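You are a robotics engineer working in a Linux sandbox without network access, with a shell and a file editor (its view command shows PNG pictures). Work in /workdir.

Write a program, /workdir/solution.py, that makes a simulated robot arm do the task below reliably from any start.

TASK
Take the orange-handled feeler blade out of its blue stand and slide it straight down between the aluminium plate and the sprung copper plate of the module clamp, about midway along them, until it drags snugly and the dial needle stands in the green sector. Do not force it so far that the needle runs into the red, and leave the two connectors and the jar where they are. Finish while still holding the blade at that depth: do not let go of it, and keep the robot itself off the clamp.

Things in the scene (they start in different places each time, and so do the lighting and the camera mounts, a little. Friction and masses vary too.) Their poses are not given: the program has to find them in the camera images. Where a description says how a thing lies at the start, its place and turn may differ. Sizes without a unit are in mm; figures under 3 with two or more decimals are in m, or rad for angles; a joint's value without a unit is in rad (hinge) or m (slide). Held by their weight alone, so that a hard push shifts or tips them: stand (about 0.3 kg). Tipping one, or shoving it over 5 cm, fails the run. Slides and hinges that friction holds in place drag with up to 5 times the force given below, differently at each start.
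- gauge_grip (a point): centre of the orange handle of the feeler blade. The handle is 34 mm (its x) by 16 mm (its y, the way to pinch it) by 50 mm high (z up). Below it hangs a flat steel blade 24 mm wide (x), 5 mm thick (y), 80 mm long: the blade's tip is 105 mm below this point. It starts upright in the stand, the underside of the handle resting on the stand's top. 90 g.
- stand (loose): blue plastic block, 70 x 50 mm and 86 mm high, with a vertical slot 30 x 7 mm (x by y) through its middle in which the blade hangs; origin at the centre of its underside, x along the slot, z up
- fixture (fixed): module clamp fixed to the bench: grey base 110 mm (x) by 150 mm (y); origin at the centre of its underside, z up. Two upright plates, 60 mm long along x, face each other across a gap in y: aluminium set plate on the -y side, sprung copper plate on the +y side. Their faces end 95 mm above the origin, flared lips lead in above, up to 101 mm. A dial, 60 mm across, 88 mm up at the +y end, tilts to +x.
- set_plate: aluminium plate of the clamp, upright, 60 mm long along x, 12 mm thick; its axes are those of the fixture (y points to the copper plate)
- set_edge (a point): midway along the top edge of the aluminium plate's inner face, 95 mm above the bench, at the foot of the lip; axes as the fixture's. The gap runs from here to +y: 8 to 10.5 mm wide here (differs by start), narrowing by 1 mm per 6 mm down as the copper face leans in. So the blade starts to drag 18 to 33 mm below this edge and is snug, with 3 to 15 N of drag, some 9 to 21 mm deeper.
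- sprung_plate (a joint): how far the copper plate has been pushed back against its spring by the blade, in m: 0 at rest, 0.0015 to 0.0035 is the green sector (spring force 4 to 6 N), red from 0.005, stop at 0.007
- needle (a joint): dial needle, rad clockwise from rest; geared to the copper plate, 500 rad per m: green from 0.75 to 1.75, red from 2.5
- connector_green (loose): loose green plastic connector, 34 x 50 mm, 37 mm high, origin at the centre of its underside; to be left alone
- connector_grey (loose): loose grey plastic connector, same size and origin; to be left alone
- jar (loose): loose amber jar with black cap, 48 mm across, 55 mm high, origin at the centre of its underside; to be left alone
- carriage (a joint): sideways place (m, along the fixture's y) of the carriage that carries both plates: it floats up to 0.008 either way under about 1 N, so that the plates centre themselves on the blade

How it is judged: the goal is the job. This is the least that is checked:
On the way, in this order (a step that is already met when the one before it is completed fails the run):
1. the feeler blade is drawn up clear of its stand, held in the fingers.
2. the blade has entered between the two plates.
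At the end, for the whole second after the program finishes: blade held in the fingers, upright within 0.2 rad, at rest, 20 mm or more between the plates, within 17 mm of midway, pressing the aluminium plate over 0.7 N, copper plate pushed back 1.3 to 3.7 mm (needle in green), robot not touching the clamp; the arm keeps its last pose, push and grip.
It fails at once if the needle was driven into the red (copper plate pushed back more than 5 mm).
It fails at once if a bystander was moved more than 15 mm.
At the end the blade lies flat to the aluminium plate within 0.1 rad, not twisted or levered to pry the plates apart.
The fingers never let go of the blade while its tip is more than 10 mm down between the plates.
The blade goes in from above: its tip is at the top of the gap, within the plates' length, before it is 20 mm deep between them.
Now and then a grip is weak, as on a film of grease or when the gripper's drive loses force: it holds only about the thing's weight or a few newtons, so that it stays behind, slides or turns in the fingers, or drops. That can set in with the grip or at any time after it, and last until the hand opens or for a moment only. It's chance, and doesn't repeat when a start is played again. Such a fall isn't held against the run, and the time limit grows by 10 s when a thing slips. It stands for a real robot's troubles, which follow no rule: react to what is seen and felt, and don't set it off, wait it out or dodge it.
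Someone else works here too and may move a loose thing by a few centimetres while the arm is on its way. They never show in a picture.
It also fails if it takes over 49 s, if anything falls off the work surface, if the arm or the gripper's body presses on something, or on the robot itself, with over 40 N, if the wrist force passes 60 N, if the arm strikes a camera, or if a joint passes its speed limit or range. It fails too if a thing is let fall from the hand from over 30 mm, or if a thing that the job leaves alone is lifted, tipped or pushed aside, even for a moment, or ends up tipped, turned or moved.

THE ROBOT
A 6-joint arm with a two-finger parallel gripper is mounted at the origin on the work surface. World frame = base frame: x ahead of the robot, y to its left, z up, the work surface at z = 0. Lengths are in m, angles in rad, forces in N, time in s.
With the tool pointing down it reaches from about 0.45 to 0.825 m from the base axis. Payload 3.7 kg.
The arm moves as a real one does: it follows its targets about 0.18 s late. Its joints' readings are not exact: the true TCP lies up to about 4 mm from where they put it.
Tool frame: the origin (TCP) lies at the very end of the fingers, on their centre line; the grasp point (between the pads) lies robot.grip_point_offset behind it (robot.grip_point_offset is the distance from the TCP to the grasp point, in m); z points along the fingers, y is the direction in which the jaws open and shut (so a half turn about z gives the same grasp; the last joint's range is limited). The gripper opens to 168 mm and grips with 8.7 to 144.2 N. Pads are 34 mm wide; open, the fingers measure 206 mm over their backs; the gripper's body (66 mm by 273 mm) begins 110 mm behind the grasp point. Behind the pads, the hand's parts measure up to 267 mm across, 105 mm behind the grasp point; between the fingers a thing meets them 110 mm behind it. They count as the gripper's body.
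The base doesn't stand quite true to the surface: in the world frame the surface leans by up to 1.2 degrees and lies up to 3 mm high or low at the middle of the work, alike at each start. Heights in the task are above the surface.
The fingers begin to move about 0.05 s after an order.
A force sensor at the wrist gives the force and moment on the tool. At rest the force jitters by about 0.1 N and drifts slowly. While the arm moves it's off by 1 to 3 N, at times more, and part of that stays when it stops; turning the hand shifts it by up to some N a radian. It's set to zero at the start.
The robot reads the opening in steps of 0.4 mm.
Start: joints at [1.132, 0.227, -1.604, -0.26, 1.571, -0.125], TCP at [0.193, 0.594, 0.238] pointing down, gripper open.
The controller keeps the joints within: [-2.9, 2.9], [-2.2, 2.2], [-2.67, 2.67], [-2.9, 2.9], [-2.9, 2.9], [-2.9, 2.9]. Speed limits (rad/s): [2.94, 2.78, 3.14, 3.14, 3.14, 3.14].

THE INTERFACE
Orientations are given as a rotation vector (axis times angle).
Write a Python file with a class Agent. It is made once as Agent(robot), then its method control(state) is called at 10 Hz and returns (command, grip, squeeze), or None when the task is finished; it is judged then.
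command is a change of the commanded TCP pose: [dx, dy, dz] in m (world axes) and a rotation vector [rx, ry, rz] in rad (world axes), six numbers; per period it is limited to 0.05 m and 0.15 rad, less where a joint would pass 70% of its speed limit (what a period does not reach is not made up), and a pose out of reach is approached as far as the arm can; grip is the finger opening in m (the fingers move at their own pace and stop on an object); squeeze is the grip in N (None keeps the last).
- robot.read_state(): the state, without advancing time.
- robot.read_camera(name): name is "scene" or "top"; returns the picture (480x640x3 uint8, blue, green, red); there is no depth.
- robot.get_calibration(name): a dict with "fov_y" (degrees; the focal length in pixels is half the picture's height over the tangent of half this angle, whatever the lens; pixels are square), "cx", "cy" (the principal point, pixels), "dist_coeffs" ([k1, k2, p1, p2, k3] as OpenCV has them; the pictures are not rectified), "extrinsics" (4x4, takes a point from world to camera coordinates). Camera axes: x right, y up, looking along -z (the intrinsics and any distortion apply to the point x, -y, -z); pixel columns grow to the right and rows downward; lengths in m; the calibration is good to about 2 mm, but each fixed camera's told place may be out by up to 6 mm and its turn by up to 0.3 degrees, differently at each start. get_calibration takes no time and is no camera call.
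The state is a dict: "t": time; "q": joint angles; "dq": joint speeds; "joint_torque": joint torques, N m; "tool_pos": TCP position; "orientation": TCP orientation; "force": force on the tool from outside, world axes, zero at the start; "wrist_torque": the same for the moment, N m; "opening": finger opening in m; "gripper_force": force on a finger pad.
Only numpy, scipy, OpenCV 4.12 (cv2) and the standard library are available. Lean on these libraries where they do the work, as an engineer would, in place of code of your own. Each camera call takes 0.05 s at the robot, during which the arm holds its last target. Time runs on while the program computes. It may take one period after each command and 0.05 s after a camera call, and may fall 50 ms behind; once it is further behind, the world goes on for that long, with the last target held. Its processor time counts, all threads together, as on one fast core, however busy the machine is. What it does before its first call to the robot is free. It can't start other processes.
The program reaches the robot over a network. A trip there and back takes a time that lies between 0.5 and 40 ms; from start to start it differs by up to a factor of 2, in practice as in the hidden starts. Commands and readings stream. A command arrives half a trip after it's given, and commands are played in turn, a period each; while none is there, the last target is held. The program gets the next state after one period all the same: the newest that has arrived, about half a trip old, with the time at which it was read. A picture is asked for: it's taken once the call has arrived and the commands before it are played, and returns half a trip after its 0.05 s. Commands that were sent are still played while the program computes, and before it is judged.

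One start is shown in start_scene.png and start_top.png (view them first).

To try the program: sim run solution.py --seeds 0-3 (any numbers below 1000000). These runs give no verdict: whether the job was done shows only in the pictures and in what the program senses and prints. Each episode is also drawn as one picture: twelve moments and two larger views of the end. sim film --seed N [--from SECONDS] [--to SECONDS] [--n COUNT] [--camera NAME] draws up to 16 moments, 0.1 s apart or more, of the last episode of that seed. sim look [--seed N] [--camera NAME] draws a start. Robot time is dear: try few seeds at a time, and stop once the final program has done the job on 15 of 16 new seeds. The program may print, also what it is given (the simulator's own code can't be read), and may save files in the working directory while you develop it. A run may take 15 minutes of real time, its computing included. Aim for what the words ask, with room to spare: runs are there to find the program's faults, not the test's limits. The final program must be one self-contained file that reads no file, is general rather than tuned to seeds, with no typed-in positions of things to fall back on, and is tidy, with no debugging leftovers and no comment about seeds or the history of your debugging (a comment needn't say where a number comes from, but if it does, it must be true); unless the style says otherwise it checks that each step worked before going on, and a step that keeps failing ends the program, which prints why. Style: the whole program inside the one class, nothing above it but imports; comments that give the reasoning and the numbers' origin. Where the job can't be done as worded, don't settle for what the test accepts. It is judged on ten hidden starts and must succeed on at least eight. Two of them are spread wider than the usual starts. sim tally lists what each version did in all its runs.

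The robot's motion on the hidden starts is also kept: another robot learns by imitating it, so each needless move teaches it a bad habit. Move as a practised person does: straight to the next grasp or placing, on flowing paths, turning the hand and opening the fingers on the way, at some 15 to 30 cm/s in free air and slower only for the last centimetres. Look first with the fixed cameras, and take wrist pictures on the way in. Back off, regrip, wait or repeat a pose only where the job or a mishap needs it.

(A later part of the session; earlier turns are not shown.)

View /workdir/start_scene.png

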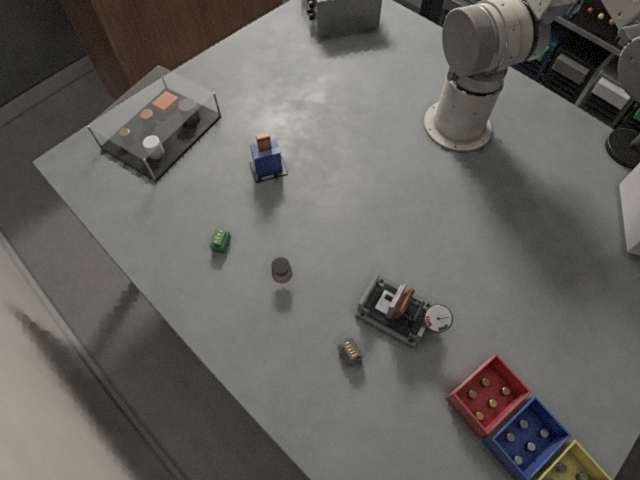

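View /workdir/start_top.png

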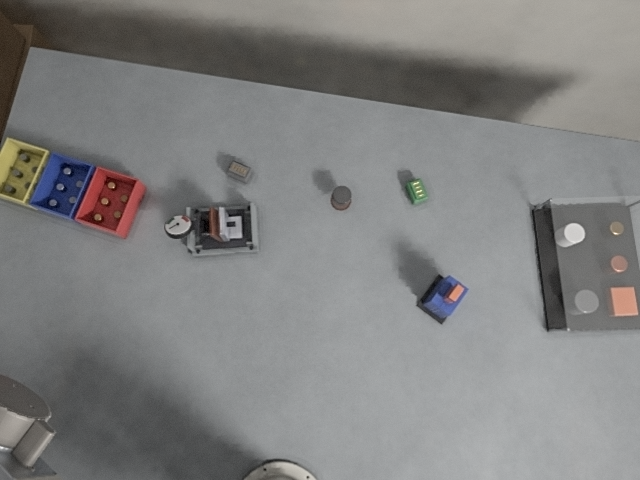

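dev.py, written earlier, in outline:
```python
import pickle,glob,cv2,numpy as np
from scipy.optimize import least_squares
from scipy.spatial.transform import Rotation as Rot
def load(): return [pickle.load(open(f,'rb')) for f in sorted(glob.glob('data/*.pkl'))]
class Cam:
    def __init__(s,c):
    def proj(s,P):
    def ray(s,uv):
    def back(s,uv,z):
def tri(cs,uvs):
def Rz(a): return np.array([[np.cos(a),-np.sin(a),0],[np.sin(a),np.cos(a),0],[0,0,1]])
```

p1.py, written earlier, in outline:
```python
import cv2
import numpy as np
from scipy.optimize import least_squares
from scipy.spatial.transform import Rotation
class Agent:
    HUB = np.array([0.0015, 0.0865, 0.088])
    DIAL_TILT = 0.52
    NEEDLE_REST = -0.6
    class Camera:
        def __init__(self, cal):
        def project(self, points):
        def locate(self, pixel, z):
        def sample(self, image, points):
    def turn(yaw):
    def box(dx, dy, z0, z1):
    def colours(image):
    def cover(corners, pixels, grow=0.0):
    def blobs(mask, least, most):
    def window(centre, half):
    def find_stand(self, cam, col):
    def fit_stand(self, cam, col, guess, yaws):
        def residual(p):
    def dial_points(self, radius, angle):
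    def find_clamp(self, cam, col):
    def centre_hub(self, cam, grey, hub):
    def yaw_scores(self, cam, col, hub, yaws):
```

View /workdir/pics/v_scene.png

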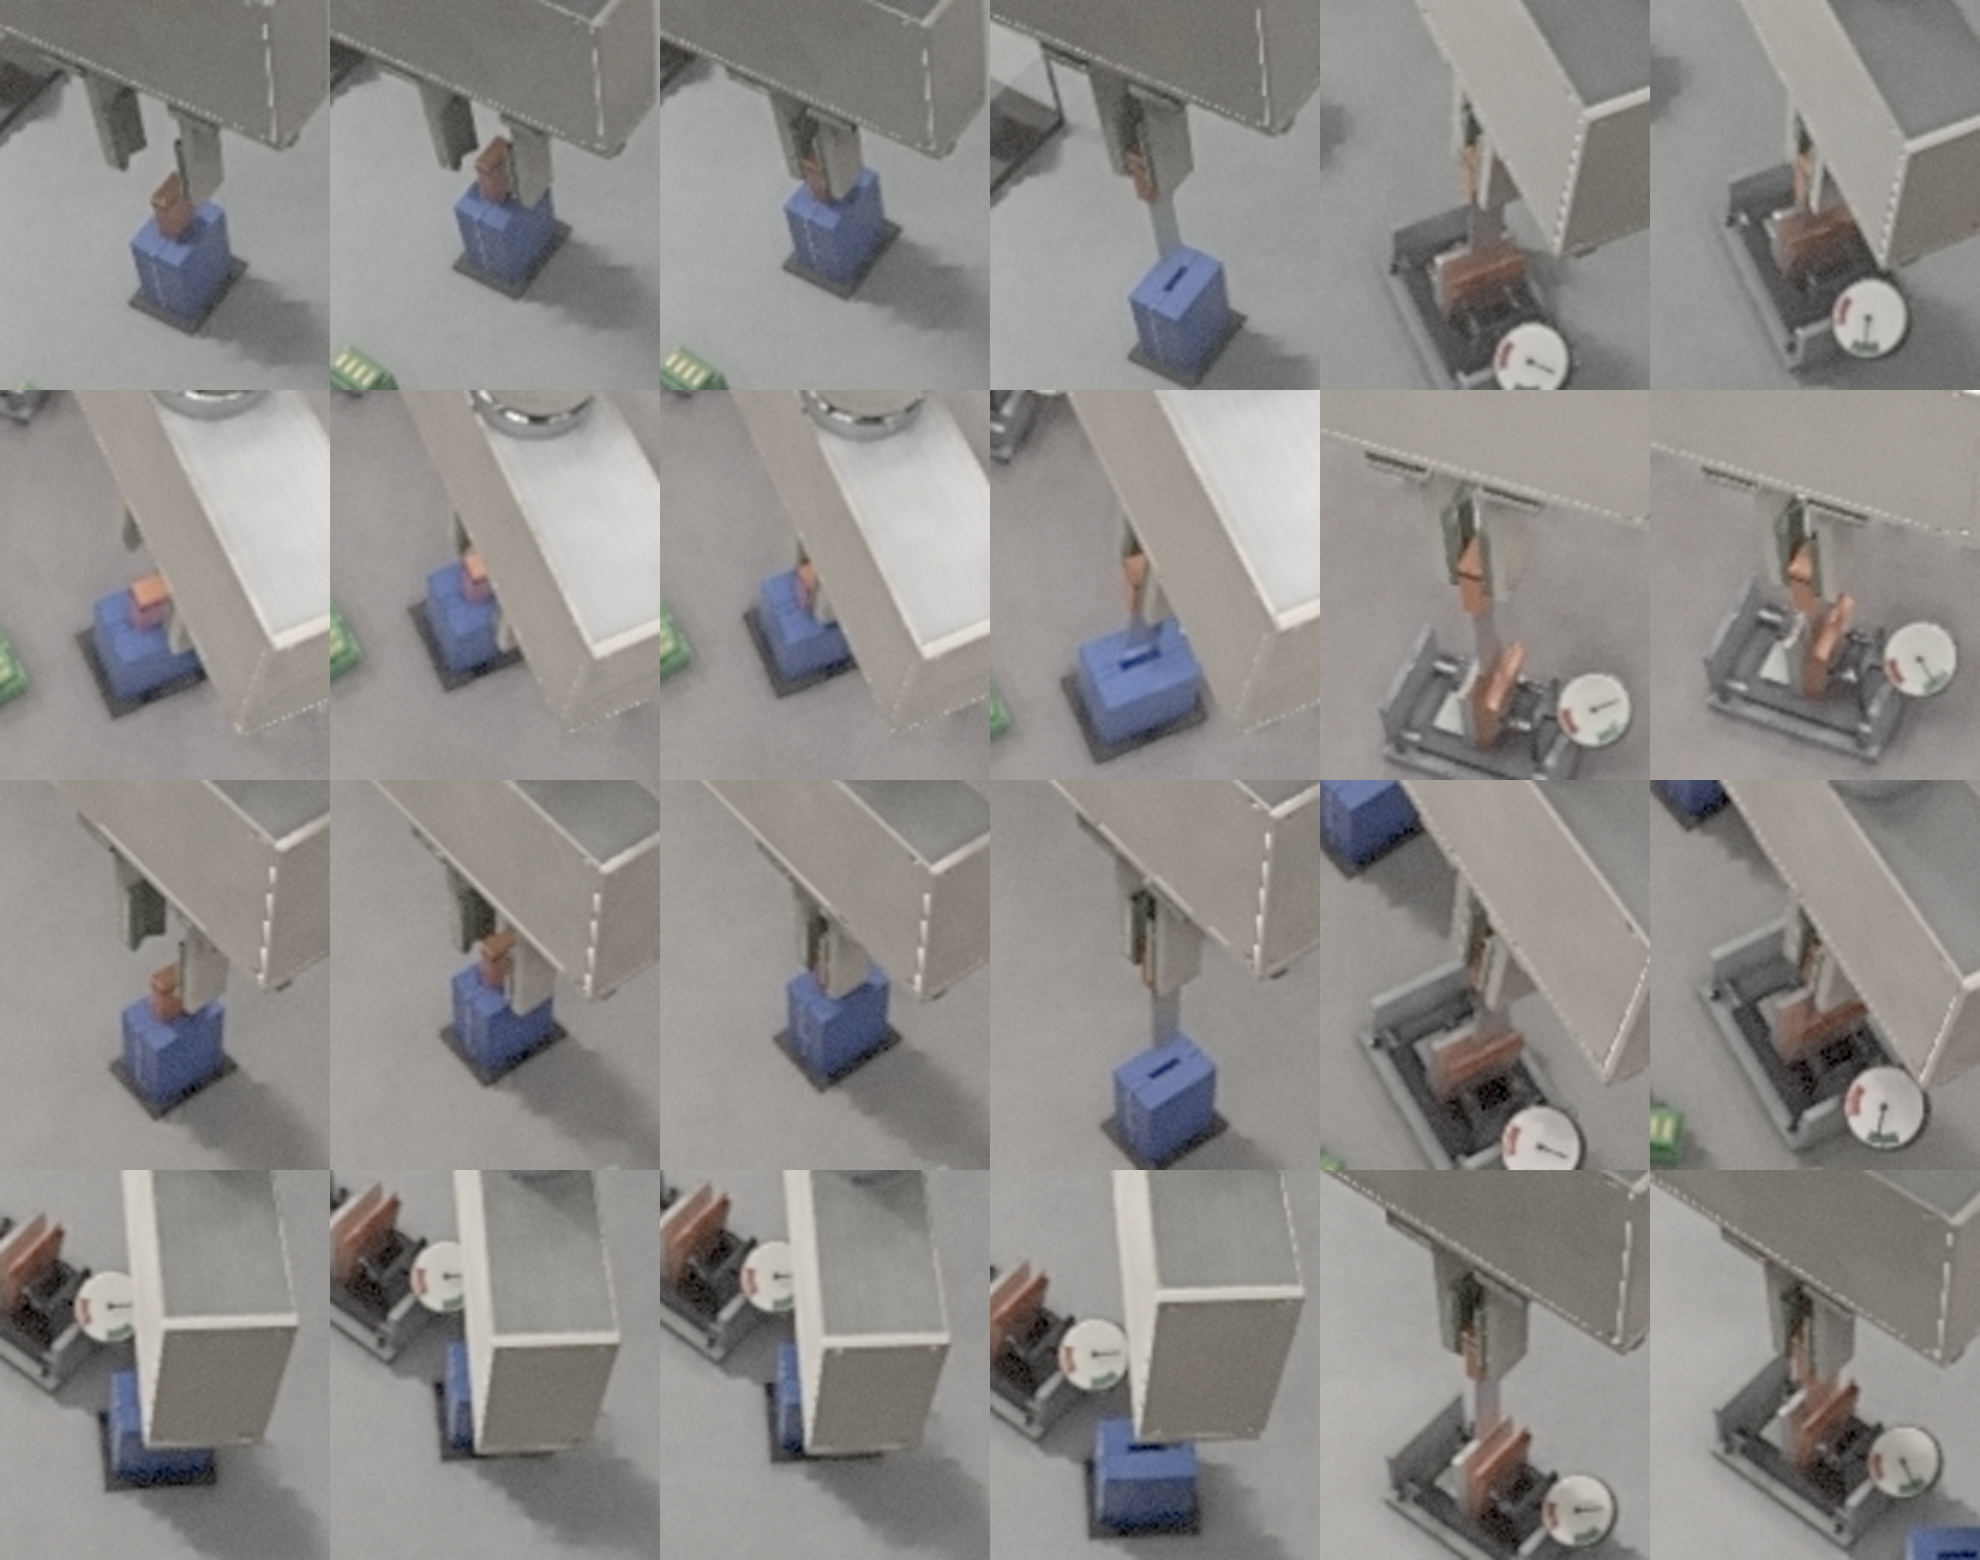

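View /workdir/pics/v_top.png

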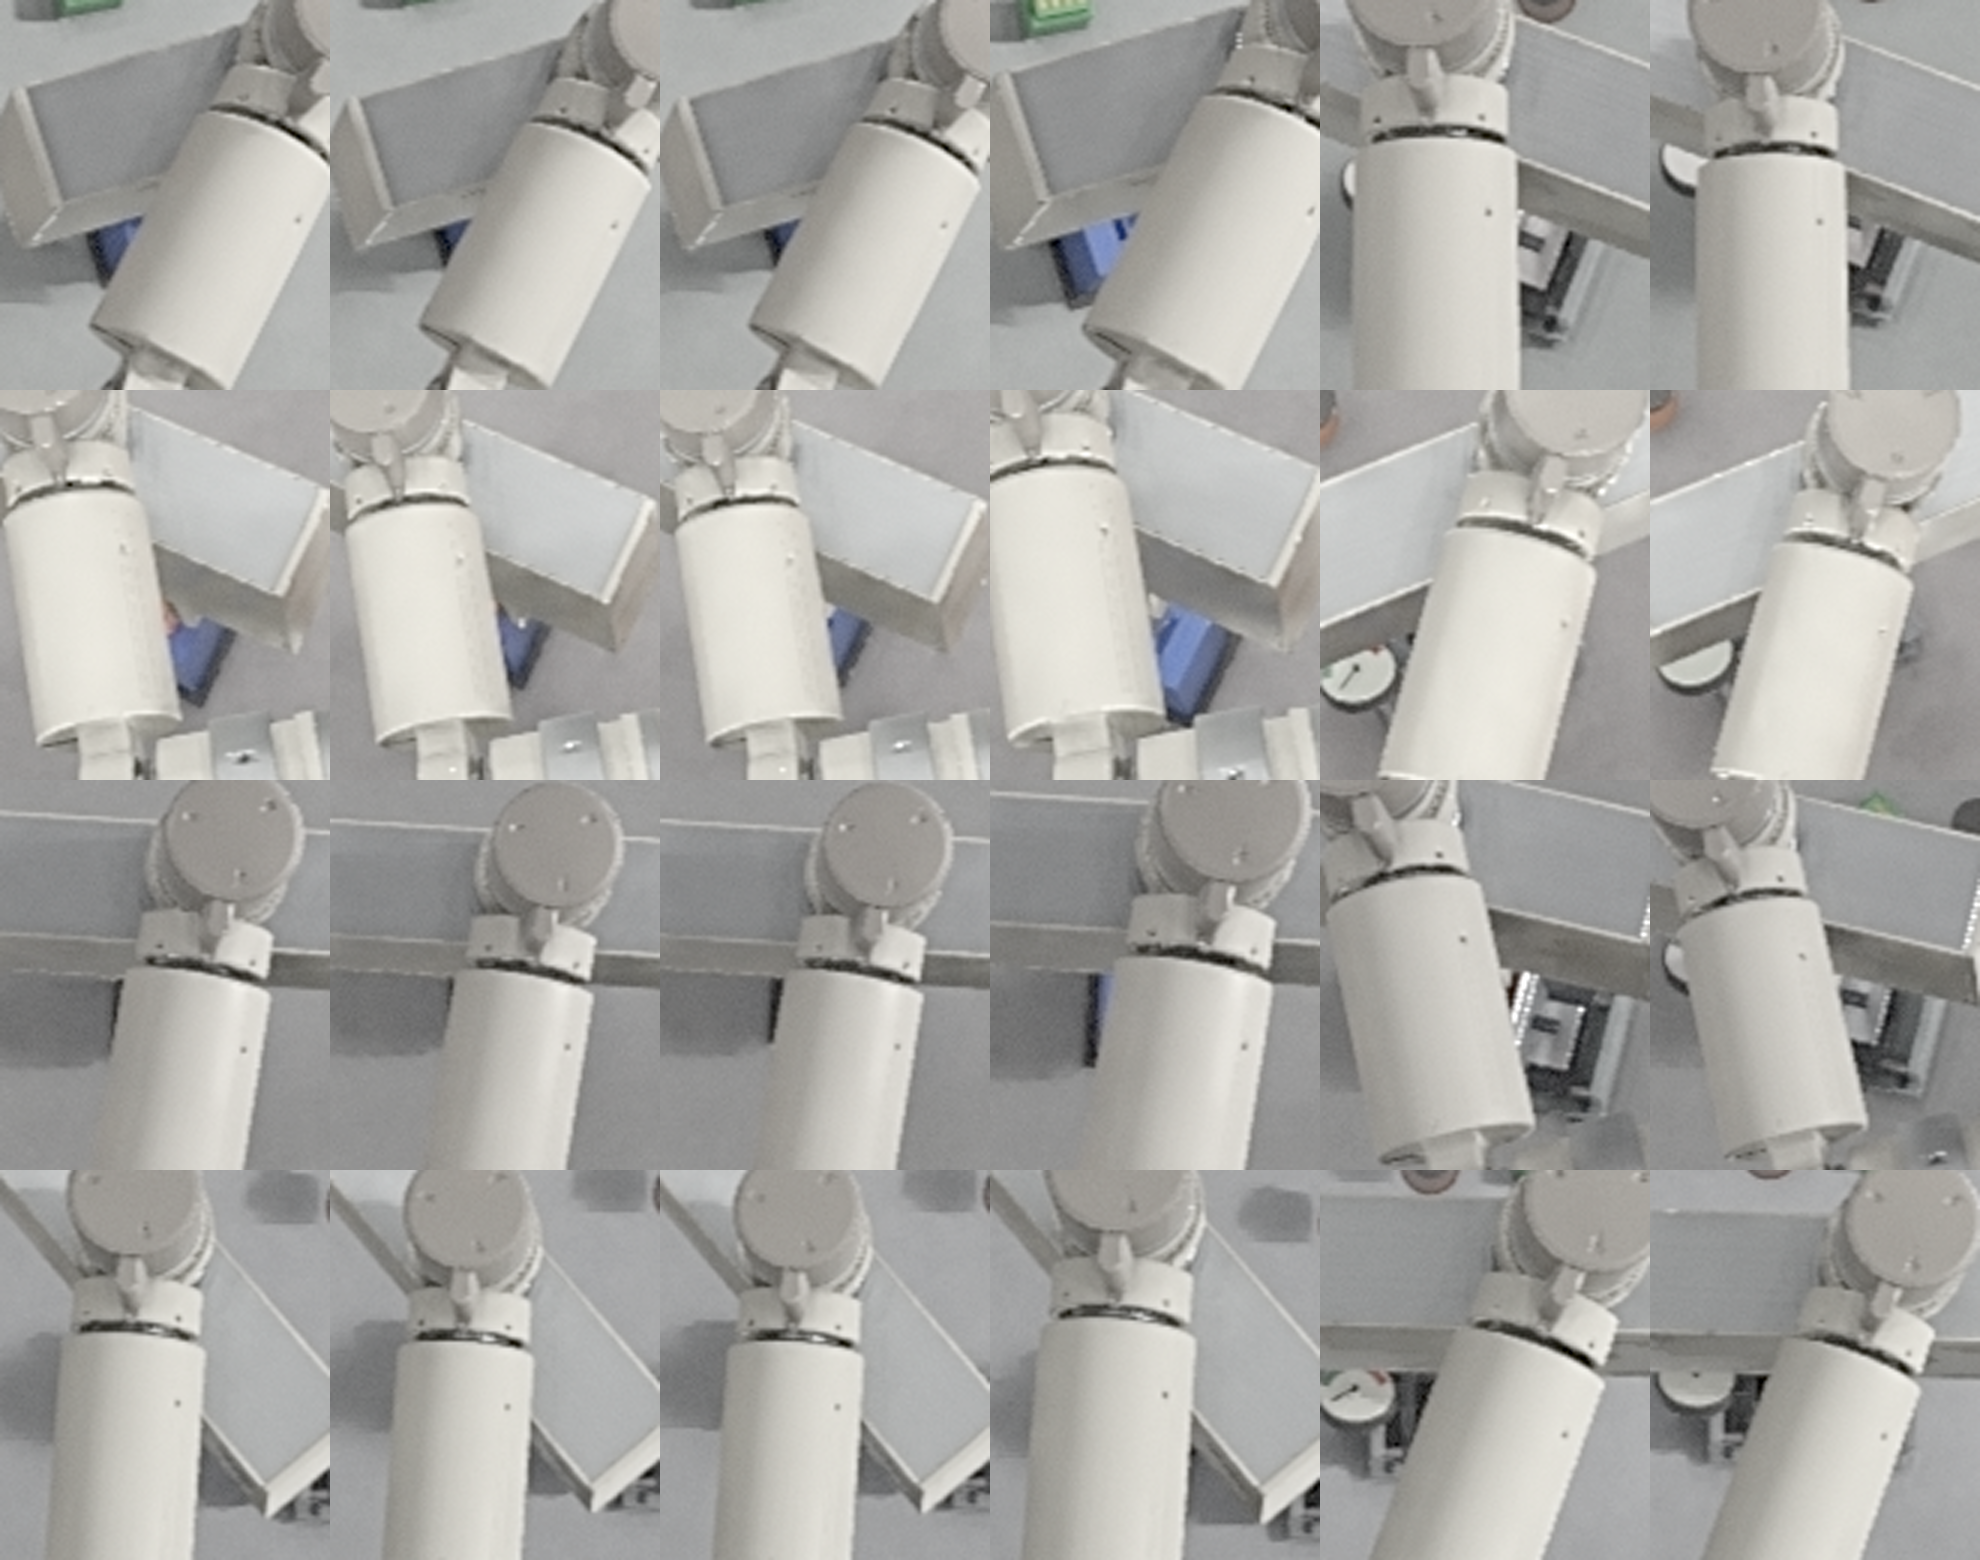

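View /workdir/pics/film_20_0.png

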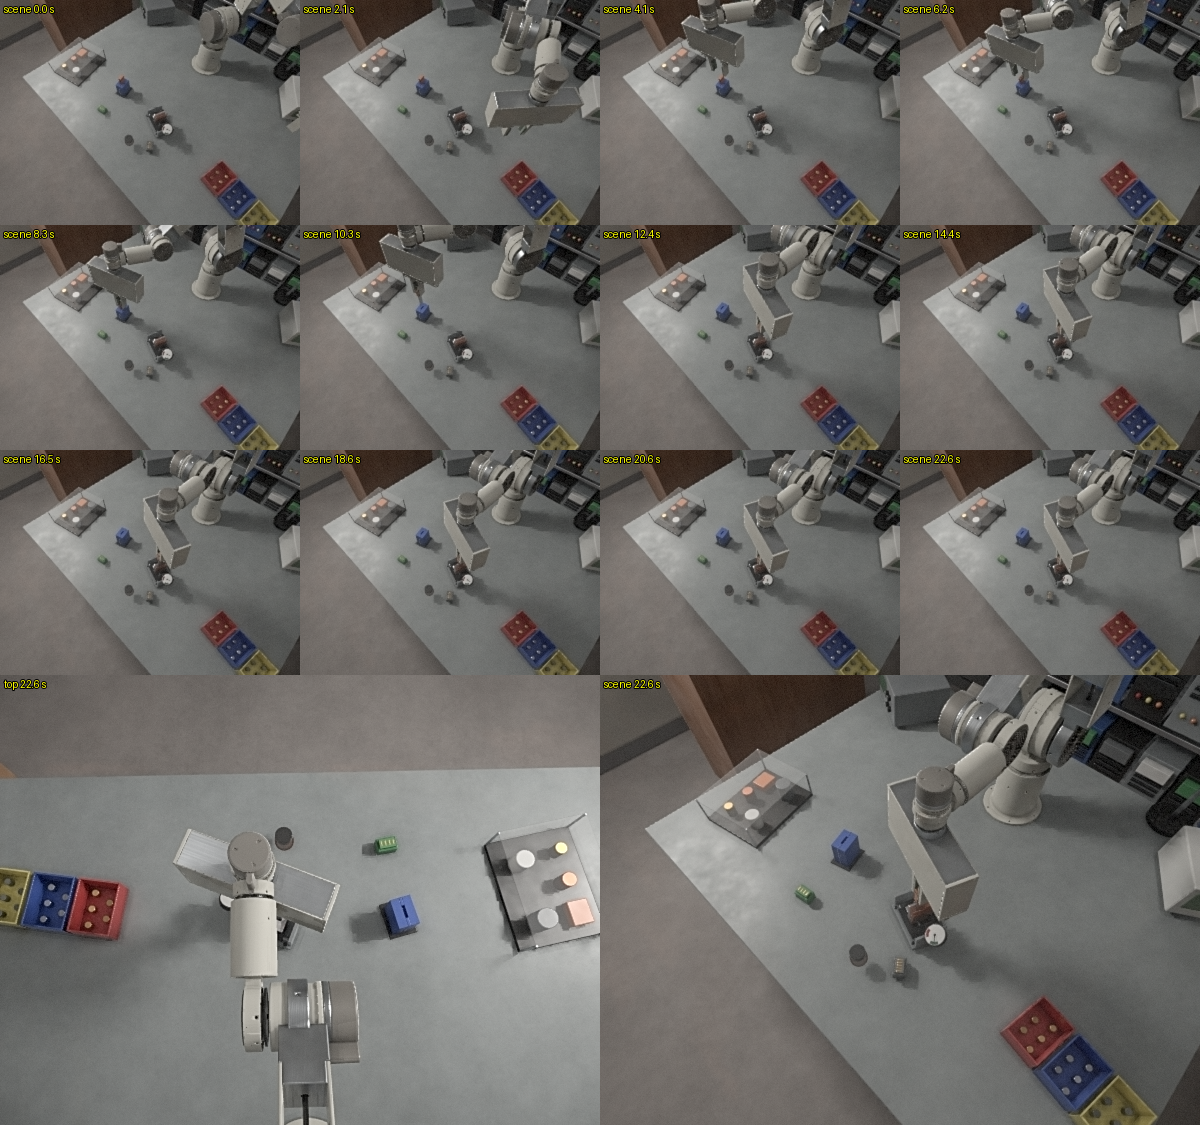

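```bash
cd /workdir; cat > v2.py <<'E'
from dev import *
from p1 import Agent
A=Agent();R=[];U=[]
for id in (33532,31791,32937,34240):
  L=pickle.load(open(f'log/p_{id}.pkl','rb')); c=A.Camera(L['cal']['scene']);o=[]
  c.origin[:2]+=(np.mean(L['hubs'],0)-L['hubs'][1])[:2]
  print(id,[s['q'].round(2) for t,s,_ in L['st'] if t=='closed'][0],np.hypot(*L['st0'][0][:2]))
  for m,tag,st,im in L['im']:
    if m=='scene' and tag in('near','lifted','over'):
        M=Rot.from_rotvec(st['orientation']).as_matrix()@np.diag([1,-1,-1]);p=st['tool_pos'];w=st['opening']
        u=np.round(c.proj(p) if 0 else c.project(p+[0,0,.02])).astype(int);k=6
        crop=cv2.resize((255*(im[u[1]-36:u[1]+36,u[0]-45:u[0]+45]/255)**.7).astype(np.uint8),None,fx=k,fy=k,interpolation=cv2.INTER_CUBIC)
        for B,colr in ((A.box(.034,.019,0,.125)+[0,w/2+.0095,0],(0,255,0)),(A.box(.034,.019,0,.125)-[0,w/2+.0095,0],(0,255,0)),(A.box(.066,.273,.1215,.23),(255,255,0)),(A.box(.034,.016,-.019,.031),(0,0,255))):
            q=(c.project(B@M.T+p)-(u-[45,36])+.5)*k
            cv2.polylines(crop,[cv2.convexHull(q.astype(np.int32))],True,colr)
        o.append(crop)
  R.append(np.hstack(o))
  c=A.Camera(L['cal']['scene'])
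  for im in (L['im'][1][3],L['im'][-2][3]):
    P=A.dial_points(np.linspace(.03,0,60)[:,None],np.arange(-.5,4,.01)[None])@A.turn(L['fy']).T+L['hubs'][1]
    u=c.sample(im,P).copy()
    for a in (0,.75,1.75,2.5,3.5): u[:8,int((a+.5)*100)]=(0,255,255)
    U.append(u)
cv2.imwrite('pics/v.png',np.vstack(R)); cv2.imwrite('pics/u.png',cv2.resize(np.vstack(U),None,fx=2,fy=2))
E
python3 v2.py
```

View /workdir/pics/v.png

View /workdir/pics/u.png

```text
33532 [-0.53  0.34 -1.93 -0.69  1.57 -0.8 ] 0.6024261359314935
31791 [ 0.15  0.53 -1.62 -0.59  1.57  0.6 ] 0.6734587132518216
32937 [-0.29  0.05 -2.29 -0.77  1.57 -0.13] 0.4925893156240073
34240 [ 0.03  0.26 -2.03 -0.72  1.57  0.8 ] 0.5643156382194557
```

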